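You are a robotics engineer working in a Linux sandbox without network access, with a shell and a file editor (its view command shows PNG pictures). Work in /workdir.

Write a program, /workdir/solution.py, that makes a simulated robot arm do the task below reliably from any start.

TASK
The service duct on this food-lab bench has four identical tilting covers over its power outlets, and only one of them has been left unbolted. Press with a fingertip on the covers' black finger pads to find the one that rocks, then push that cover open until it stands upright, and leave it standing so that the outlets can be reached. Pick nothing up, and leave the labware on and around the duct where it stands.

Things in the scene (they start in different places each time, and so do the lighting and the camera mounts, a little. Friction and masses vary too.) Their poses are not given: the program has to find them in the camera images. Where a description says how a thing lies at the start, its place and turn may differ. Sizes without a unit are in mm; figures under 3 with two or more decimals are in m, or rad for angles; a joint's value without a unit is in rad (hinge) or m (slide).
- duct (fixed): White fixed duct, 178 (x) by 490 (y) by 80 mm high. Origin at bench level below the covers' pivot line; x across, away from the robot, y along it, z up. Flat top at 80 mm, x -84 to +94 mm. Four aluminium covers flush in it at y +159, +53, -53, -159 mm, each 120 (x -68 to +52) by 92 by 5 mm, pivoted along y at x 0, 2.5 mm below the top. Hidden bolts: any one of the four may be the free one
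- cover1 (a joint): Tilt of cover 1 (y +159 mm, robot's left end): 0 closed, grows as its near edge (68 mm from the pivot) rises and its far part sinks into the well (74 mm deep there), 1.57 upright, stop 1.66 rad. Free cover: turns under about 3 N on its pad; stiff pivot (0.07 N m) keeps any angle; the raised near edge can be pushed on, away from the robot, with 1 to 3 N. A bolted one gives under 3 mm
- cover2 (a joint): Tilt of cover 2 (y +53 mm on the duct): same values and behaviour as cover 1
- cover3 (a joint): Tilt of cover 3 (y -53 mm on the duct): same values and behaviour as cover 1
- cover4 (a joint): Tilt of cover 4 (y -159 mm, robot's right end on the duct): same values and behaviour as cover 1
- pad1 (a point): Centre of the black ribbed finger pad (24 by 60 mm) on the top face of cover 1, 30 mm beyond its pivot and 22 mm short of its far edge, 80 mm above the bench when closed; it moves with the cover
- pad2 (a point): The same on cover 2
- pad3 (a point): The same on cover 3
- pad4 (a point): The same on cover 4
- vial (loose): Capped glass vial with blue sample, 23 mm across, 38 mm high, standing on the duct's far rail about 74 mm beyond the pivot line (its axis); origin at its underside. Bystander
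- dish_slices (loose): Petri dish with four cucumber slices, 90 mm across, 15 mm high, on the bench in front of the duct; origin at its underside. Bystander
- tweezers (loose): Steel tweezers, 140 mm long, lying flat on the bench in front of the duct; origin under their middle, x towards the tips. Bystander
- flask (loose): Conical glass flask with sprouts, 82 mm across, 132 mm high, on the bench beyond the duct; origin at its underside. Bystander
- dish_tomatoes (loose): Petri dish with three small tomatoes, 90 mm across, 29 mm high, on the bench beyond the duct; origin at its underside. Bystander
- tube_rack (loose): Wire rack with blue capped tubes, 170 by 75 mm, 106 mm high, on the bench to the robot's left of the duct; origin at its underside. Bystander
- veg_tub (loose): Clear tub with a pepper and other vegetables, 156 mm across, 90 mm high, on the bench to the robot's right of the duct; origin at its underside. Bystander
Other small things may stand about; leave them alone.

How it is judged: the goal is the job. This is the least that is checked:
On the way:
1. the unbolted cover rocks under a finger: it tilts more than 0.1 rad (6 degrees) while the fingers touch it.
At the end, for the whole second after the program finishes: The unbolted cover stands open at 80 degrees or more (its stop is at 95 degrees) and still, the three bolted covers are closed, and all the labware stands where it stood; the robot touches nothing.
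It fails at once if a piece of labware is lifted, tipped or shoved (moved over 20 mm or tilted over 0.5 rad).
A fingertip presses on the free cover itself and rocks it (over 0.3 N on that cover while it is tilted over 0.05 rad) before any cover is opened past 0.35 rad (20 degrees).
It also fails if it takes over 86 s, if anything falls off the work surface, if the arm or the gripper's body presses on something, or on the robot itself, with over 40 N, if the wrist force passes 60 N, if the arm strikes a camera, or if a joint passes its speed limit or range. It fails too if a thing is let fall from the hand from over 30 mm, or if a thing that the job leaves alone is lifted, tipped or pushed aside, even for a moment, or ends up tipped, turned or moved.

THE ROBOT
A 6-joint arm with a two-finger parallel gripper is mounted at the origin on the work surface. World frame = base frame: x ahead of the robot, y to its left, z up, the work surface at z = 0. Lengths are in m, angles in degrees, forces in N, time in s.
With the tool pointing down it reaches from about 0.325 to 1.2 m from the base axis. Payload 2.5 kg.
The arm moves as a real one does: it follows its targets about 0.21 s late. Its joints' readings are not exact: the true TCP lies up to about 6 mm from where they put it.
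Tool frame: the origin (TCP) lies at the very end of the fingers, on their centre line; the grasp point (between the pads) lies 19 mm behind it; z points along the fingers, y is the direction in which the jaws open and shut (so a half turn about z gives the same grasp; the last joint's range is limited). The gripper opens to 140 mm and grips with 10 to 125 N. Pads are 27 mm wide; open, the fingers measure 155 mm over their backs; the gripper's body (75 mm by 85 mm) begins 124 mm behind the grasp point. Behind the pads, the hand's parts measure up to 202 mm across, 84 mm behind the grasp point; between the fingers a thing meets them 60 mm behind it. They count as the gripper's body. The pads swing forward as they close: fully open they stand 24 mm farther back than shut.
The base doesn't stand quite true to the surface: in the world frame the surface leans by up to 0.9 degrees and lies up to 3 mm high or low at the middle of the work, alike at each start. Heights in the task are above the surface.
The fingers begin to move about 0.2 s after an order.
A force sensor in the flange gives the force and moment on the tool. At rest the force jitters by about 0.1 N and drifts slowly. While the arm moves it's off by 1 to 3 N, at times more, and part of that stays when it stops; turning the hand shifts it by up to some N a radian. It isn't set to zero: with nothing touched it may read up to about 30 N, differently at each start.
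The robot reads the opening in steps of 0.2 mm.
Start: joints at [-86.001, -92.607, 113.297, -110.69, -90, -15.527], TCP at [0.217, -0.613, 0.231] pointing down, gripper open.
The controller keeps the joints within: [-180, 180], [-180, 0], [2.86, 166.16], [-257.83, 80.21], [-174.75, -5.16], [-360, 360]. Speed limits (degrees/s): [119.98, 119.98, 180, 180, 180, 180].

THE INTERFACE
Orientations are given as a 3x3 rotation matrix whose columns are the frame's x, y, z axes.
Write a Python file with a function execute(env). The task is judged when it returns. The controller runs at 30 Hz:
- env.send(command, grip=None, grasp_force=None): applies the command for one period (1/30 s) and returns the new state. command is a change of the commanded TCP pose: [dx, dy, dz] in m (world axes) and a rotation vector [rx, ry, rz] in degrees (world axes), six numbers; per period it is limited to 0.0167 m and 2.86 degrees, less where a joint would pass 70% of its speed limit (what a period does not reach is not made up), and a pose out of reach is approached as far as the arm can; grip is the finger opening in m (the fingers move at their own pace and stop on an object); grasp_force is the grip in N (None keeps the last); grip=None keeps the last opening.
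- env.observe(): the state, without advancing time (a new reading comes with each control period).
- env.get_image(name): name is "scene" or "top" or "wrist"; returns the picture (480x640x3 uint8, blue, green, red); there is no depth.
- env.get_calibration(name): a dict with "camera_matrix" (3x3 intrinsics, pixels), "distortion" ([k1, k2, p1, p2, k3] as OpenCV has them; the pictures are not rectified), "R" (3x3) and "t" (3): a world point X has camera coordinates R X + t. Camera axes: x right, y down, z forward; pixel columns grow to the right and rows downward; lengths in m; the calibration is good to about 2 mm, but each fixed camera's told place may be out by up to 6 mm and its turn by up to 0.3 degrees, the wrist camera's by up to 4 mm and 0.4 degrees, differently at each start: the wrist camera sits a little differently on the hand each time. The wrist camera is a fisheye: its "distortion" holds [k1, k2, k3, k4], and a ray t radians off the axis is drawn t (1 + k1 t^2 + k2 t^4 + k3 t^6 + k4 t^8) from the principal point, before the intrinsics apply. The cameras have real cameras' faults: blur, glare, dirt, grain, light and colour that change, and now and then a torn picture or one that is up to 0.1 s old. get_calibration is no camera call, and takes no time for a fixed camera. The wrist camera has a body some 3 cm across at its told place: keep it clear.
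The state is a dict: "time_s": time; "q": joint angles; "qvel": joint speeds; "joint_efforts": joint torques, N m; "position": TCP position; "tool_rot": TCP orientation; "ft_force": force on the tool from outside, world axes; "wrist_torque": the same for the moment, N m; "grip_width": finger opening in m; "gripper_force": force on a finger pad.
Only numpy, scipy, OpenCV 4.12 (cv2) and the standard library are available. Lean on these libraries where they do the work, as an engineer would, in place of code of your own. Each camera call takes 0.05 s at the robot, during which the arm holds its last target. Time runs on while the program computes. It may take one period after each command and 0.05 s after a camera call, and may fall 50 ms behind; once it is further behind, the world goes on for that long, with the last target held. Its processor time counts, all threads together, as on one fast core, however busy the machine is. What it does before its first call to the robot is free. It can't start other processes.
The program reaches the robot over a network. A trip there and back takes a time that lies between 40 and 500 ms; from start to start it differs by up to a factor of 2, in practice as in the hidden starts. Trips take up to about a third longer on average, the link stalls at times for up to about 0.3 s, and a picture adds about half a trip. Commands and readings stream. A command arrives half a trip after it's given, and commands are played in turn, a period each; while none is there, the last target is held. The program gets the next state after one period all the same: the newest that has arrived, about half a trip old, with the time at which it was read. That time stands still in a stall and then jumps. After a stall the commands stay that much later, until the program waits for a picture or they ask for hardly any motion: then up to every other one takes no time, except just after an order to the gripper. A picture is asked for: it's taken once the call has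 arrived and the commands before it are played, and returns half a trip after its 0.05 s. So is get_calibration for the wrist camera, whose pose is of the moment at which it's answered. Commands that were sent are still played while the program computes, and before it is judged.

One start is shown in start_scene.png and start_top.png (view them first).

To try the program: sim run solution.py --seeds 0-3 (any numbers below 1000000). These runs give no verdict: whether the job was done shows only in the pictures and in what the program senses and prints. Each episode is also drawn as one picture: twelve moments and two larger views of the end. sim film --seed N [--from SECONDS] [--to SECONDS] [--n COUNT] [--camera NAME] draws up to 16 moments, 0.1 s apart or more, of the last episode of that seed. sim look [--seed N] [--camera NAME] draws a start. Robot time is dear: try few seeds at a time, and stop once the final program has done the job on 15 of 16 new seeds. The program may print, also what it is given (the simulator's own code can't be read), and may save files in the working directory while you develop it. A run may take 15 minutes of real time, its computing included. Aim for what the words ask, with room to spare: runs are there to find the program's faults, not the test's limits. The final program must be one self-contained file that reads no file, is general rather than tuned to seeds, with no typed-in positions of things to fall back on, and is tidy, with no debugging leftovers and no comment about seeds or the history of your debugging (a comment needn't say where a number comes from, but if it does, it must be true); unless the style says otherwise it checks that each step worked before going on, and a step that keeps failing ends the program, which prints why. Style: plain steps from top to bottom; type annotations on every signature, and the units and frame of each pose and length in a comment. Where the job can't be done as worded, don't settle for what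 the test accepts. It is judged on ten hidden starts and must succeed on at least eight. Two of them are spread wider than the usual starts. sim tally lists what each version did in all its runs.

View /workdir/start_scene.png

View /workdir/start_top.png

```bash
cd /workdir; ls -la; sim --help; sim run --help; sim look --help; sim film --help; nproc; python3 -V
```

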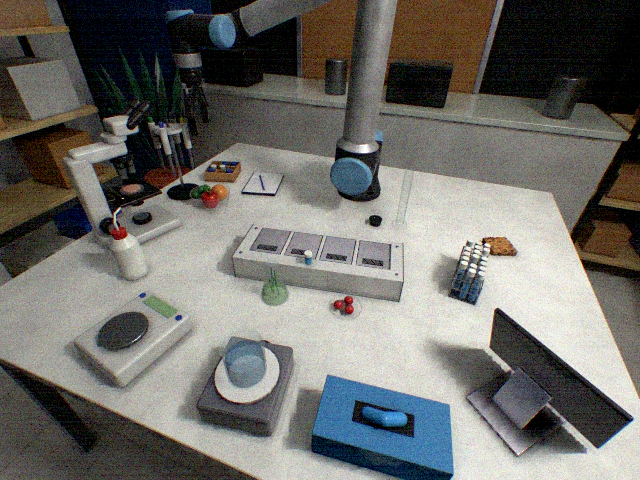

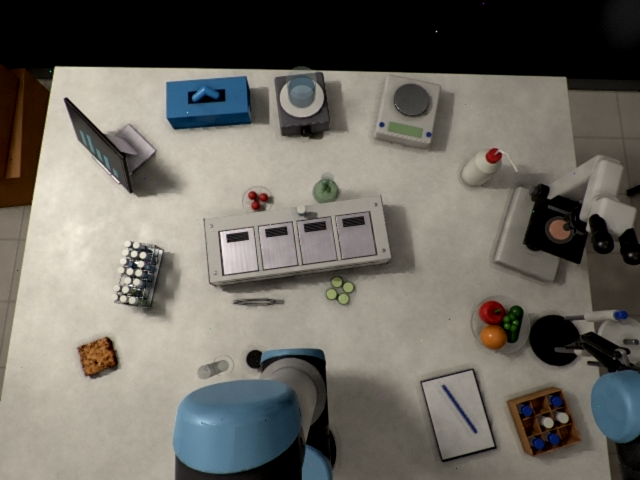

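```text
total 1012
drwxr-xr-x  3 agent agent   4096 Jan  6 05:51 .
drwxr-xr-x 23 root  root    4096 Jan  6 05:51 ..
drwxr-xr-x  2 agent agent   4096 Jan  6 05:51 pics
-rw-r--r--  1 agent agent 668347 Jan  1  1970 start_scene.png
-rw-r--r--  1 agent agent 349923 Jan  1  1970 start_top.png
usage: sim [-h] {run,look,film,tally} ...

positional arguments:
  {run,look,film,tally}

options:
  -h, --help            show this help message and exit
usage: sim run [-h] [--seeds SEEDS] [--film] program

positional arguments:
  program

options:
  -h, --help     show this help message and exit
  --seeds SEEDS
  --film
usage: sim look [-h] [--seed SEED] [--camera CAMERA]

options:
  -h, --help       show this help message and exit
  --seed SEED
  --camera CAMERA
usage: sim film [-h] [--seed SEED] [--from START] [--to STOP] [--n N]
                [--camera CAMERA]

options:
  -h, --help       show this help message and exit
  --seed SEED
  --from START
  --to STOP
  --n N
  --camera CAMERA
4
Python 3.13.15
```

```bash
cd /workdir; for s in 1 2 3 4 5 6; do sim look --seed $s --camera top; done; sim look --seed 1 --camera wrist; ls pics; sim tally
```

```text
picture: /workdir/pics/look_1.png
picture: /workdir/pics/look_2.png
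picture: /workdir/pics/look_3.png
picture: /workdir/pics/look_4.png
picture: /workdir/pics/look_5.png
picture: /workdir/pics/look_6.png
picture: /workdir/pics/look_7.png
look_1.png
look_2.png
look_3.png
look_4.png
look_5.png
look_6.png
look_7.png
no runs yet
```

```bash
cd /workdir; python3 -c "
import cv2,numpy as np
I=[cv2.imread(f'pics/look_{i}.png') for i in range(1,8)]
print([i.shape for i in I])
cv2.imwrite('m.png',np.vstack([np.hstack(I[0:3]),np.hstack(I[3:6])]))"
```

View /workdir/m.png

View /workdir/pics/look_7.png

```text
[(480, 640, 3), (480, 640, 3), (480, 640, 3), (480, 640, 3), (480, 640, 3), (480, 640, 3), (480, 640, 3)]
```

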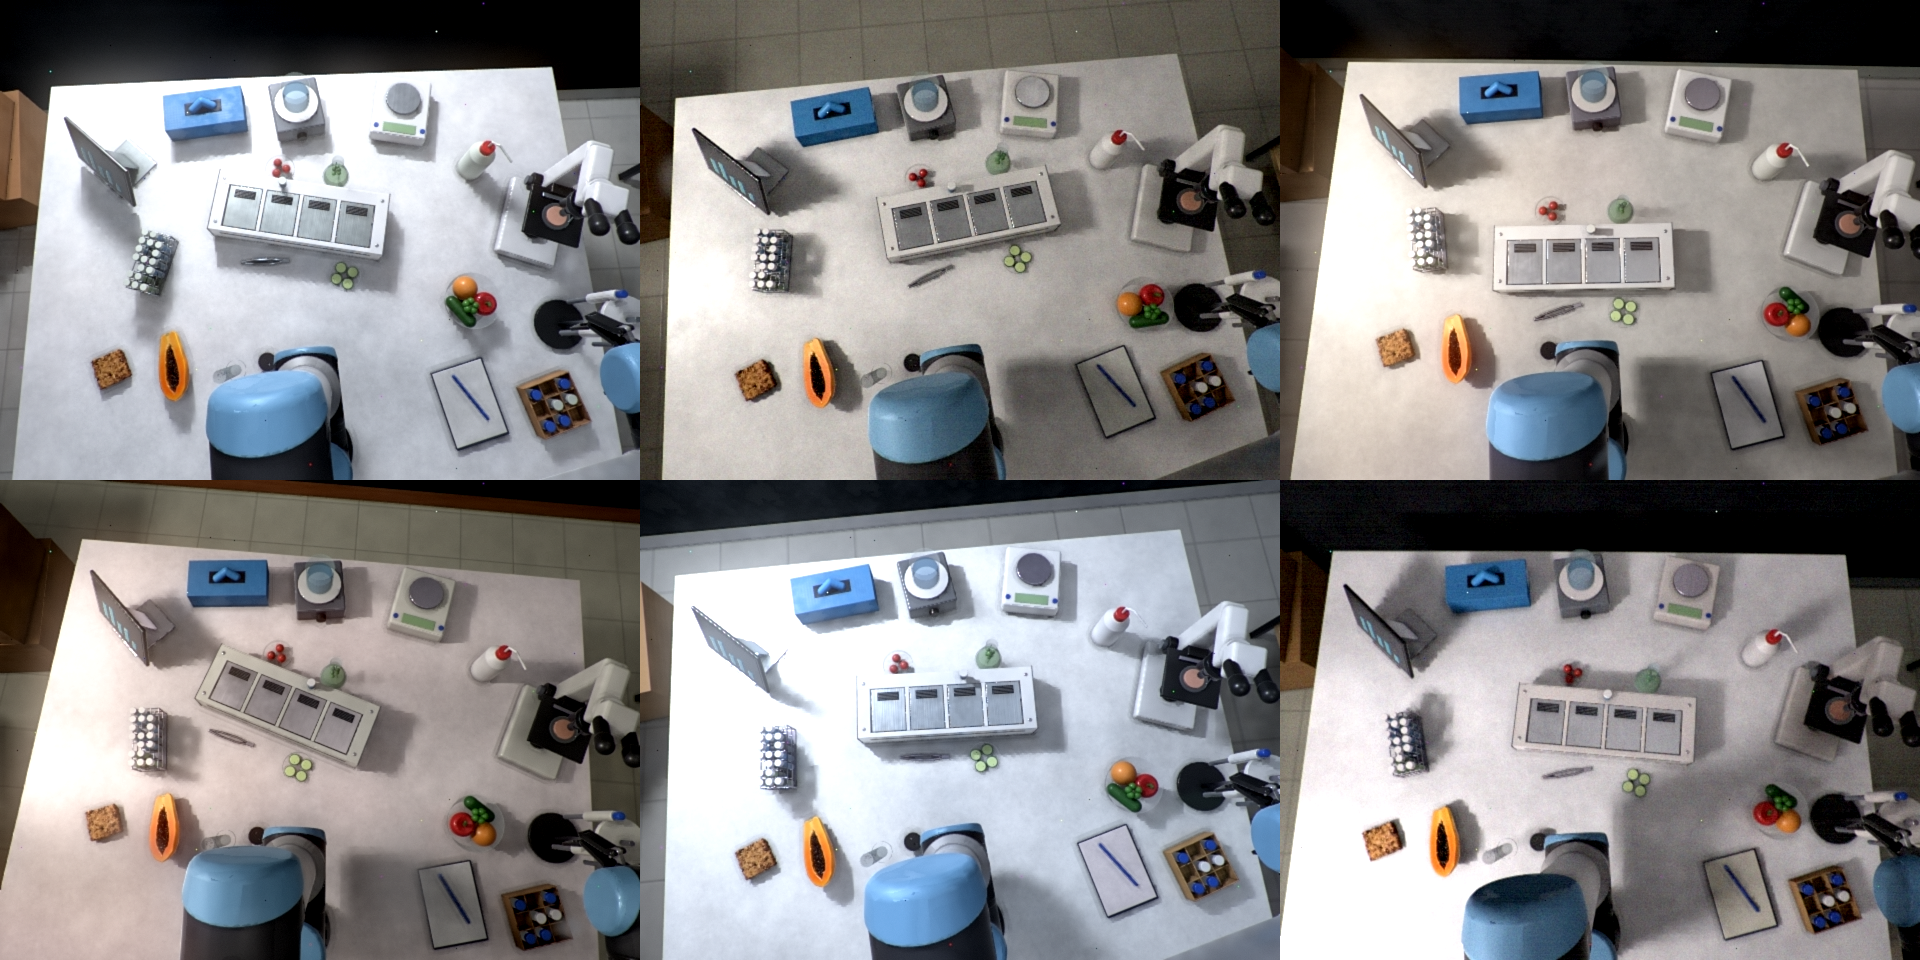

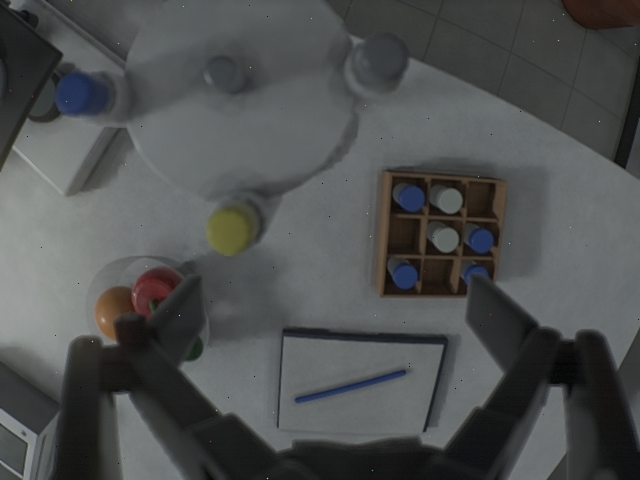

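```bash
cd /workdir; mkdir -p d; cat > probe0.py <<'E'
import numpy as np, cv2, pickle, time
np.set_printoptions(precision=4,suppress=True)
def execute(env):
    s=env.observe(); print(s)
    out={}
    for c in ['top','scene','wrist']:
        k=env.get_calibration(c); print(c,k, -np.array(k['R']).T@np.array(k['t']))
        out[c]=(k,env.get_image(c)); print(env.observe()['time_s'])
    out['s']=s
    pickle.dump(out,open('d/p0_%d.pkl'%int(time.time()*1000),'wb'))
E
sim run probe0.py --seeds 4; ls d pics
```

```text
seed 4: ran (3.59 s)
  peaks (forces smoothed over 0.04 s; joint_speed as a share of its limit): {'wrist_N': 0.04, 'joint_speed': 0.0}
  printed:
    {'time_s': 0.0, 'q': array([ -86.0008,  -92.6069,  113.2969, -110.6893,  -90.    ,  -15.5272]), 'qvel': array([-0.0199,  0.0518, -0.0579, -0.0689, -0.1361,  0.0439]), 'joint_efforts': array([ -0.7329, -40.0057, -44.8565,  -4.3033,  -0.0619,  -0.0111]), 'position': array([ 0.2173, -0.6126,  0.2312]), 'tool_rot': array([[ 0.3342, -0.9425, -0.    ],
           [-0.9425, -0.3342,  0.    ],
           [-0.    , -0.    , -1.    ]]), 'ft_force': array([-14.9278,  -1.489 ,  -4.3772]), 'wrist_torque': array([-0.0719,  0.4096,  0.1223]), 'gripper_force': 0.0, 'grip_width': 0.14012}
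    top {'camera_matrix': array([[436.26,   0.  , 310.1 ],
           [  0.  , 435.13, 241.93],
           [  0.  ,   0.  ,   1.  ]]), 'distortion': array([-0.0514,  0.0538, -0.0002,  0.0007, -0.0175]), 'R': array([[ 0.0851, -0.9964, -0.0022],
           [-0.9697, -0.0823, -0.2299],
           [ 0.2289,  0.0217, -0.9732]]), 't': array([-0.0398,  0.55  ,  1.1539])} [ 0.2725 -0.0194  1.2493]
    0.45
    scene {'camera_matrix': array([[330.2667,   0.    , 319.5   ],
           [  0.    , 330.2667, 239.5   ],
           [  0.    ,   0.    ,   1.    ]]), 'distortion': array([-0.0033,  0.0014,  0.    ,  0.    ,  0.    ]), 'R': array([[-0.3346,  0.9423, -0.0045],
           [ 0.5757,  0.2006, -0.7927],
           [-0.7461, -0.2678, -0.6096]]), 't': array([ 0.1588, -0.2463,  1.4783])} [1.2978 0.2956 0.7067]
    0.9917
    wrist {'camera_matrix': array([[419.3,   0. , 319.5],
           [  0. , 419. , 239.5],
           [  0. ,   0. ,   1. ]]), 'distortion': array([-0.012,  0.   ,  0.   ,  0.   ]), 'R': array([[-0.9425, -0.3341,  0.0005],
           [-0.3247,  0.9163,  0.2346],
           [-0.0789,  0.221 , -0.9721]]), 't': array([0.012 , 0.6011, 0.6126])} [ 0.2548 -0.6822  0.4545]
    2.1083
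1 run
d:
p0_1799214762954.pkl

pics:
look_1.png
look_2.png
look_3.png
look_4.png
look_5.png
look_6.png
look_7.png
```

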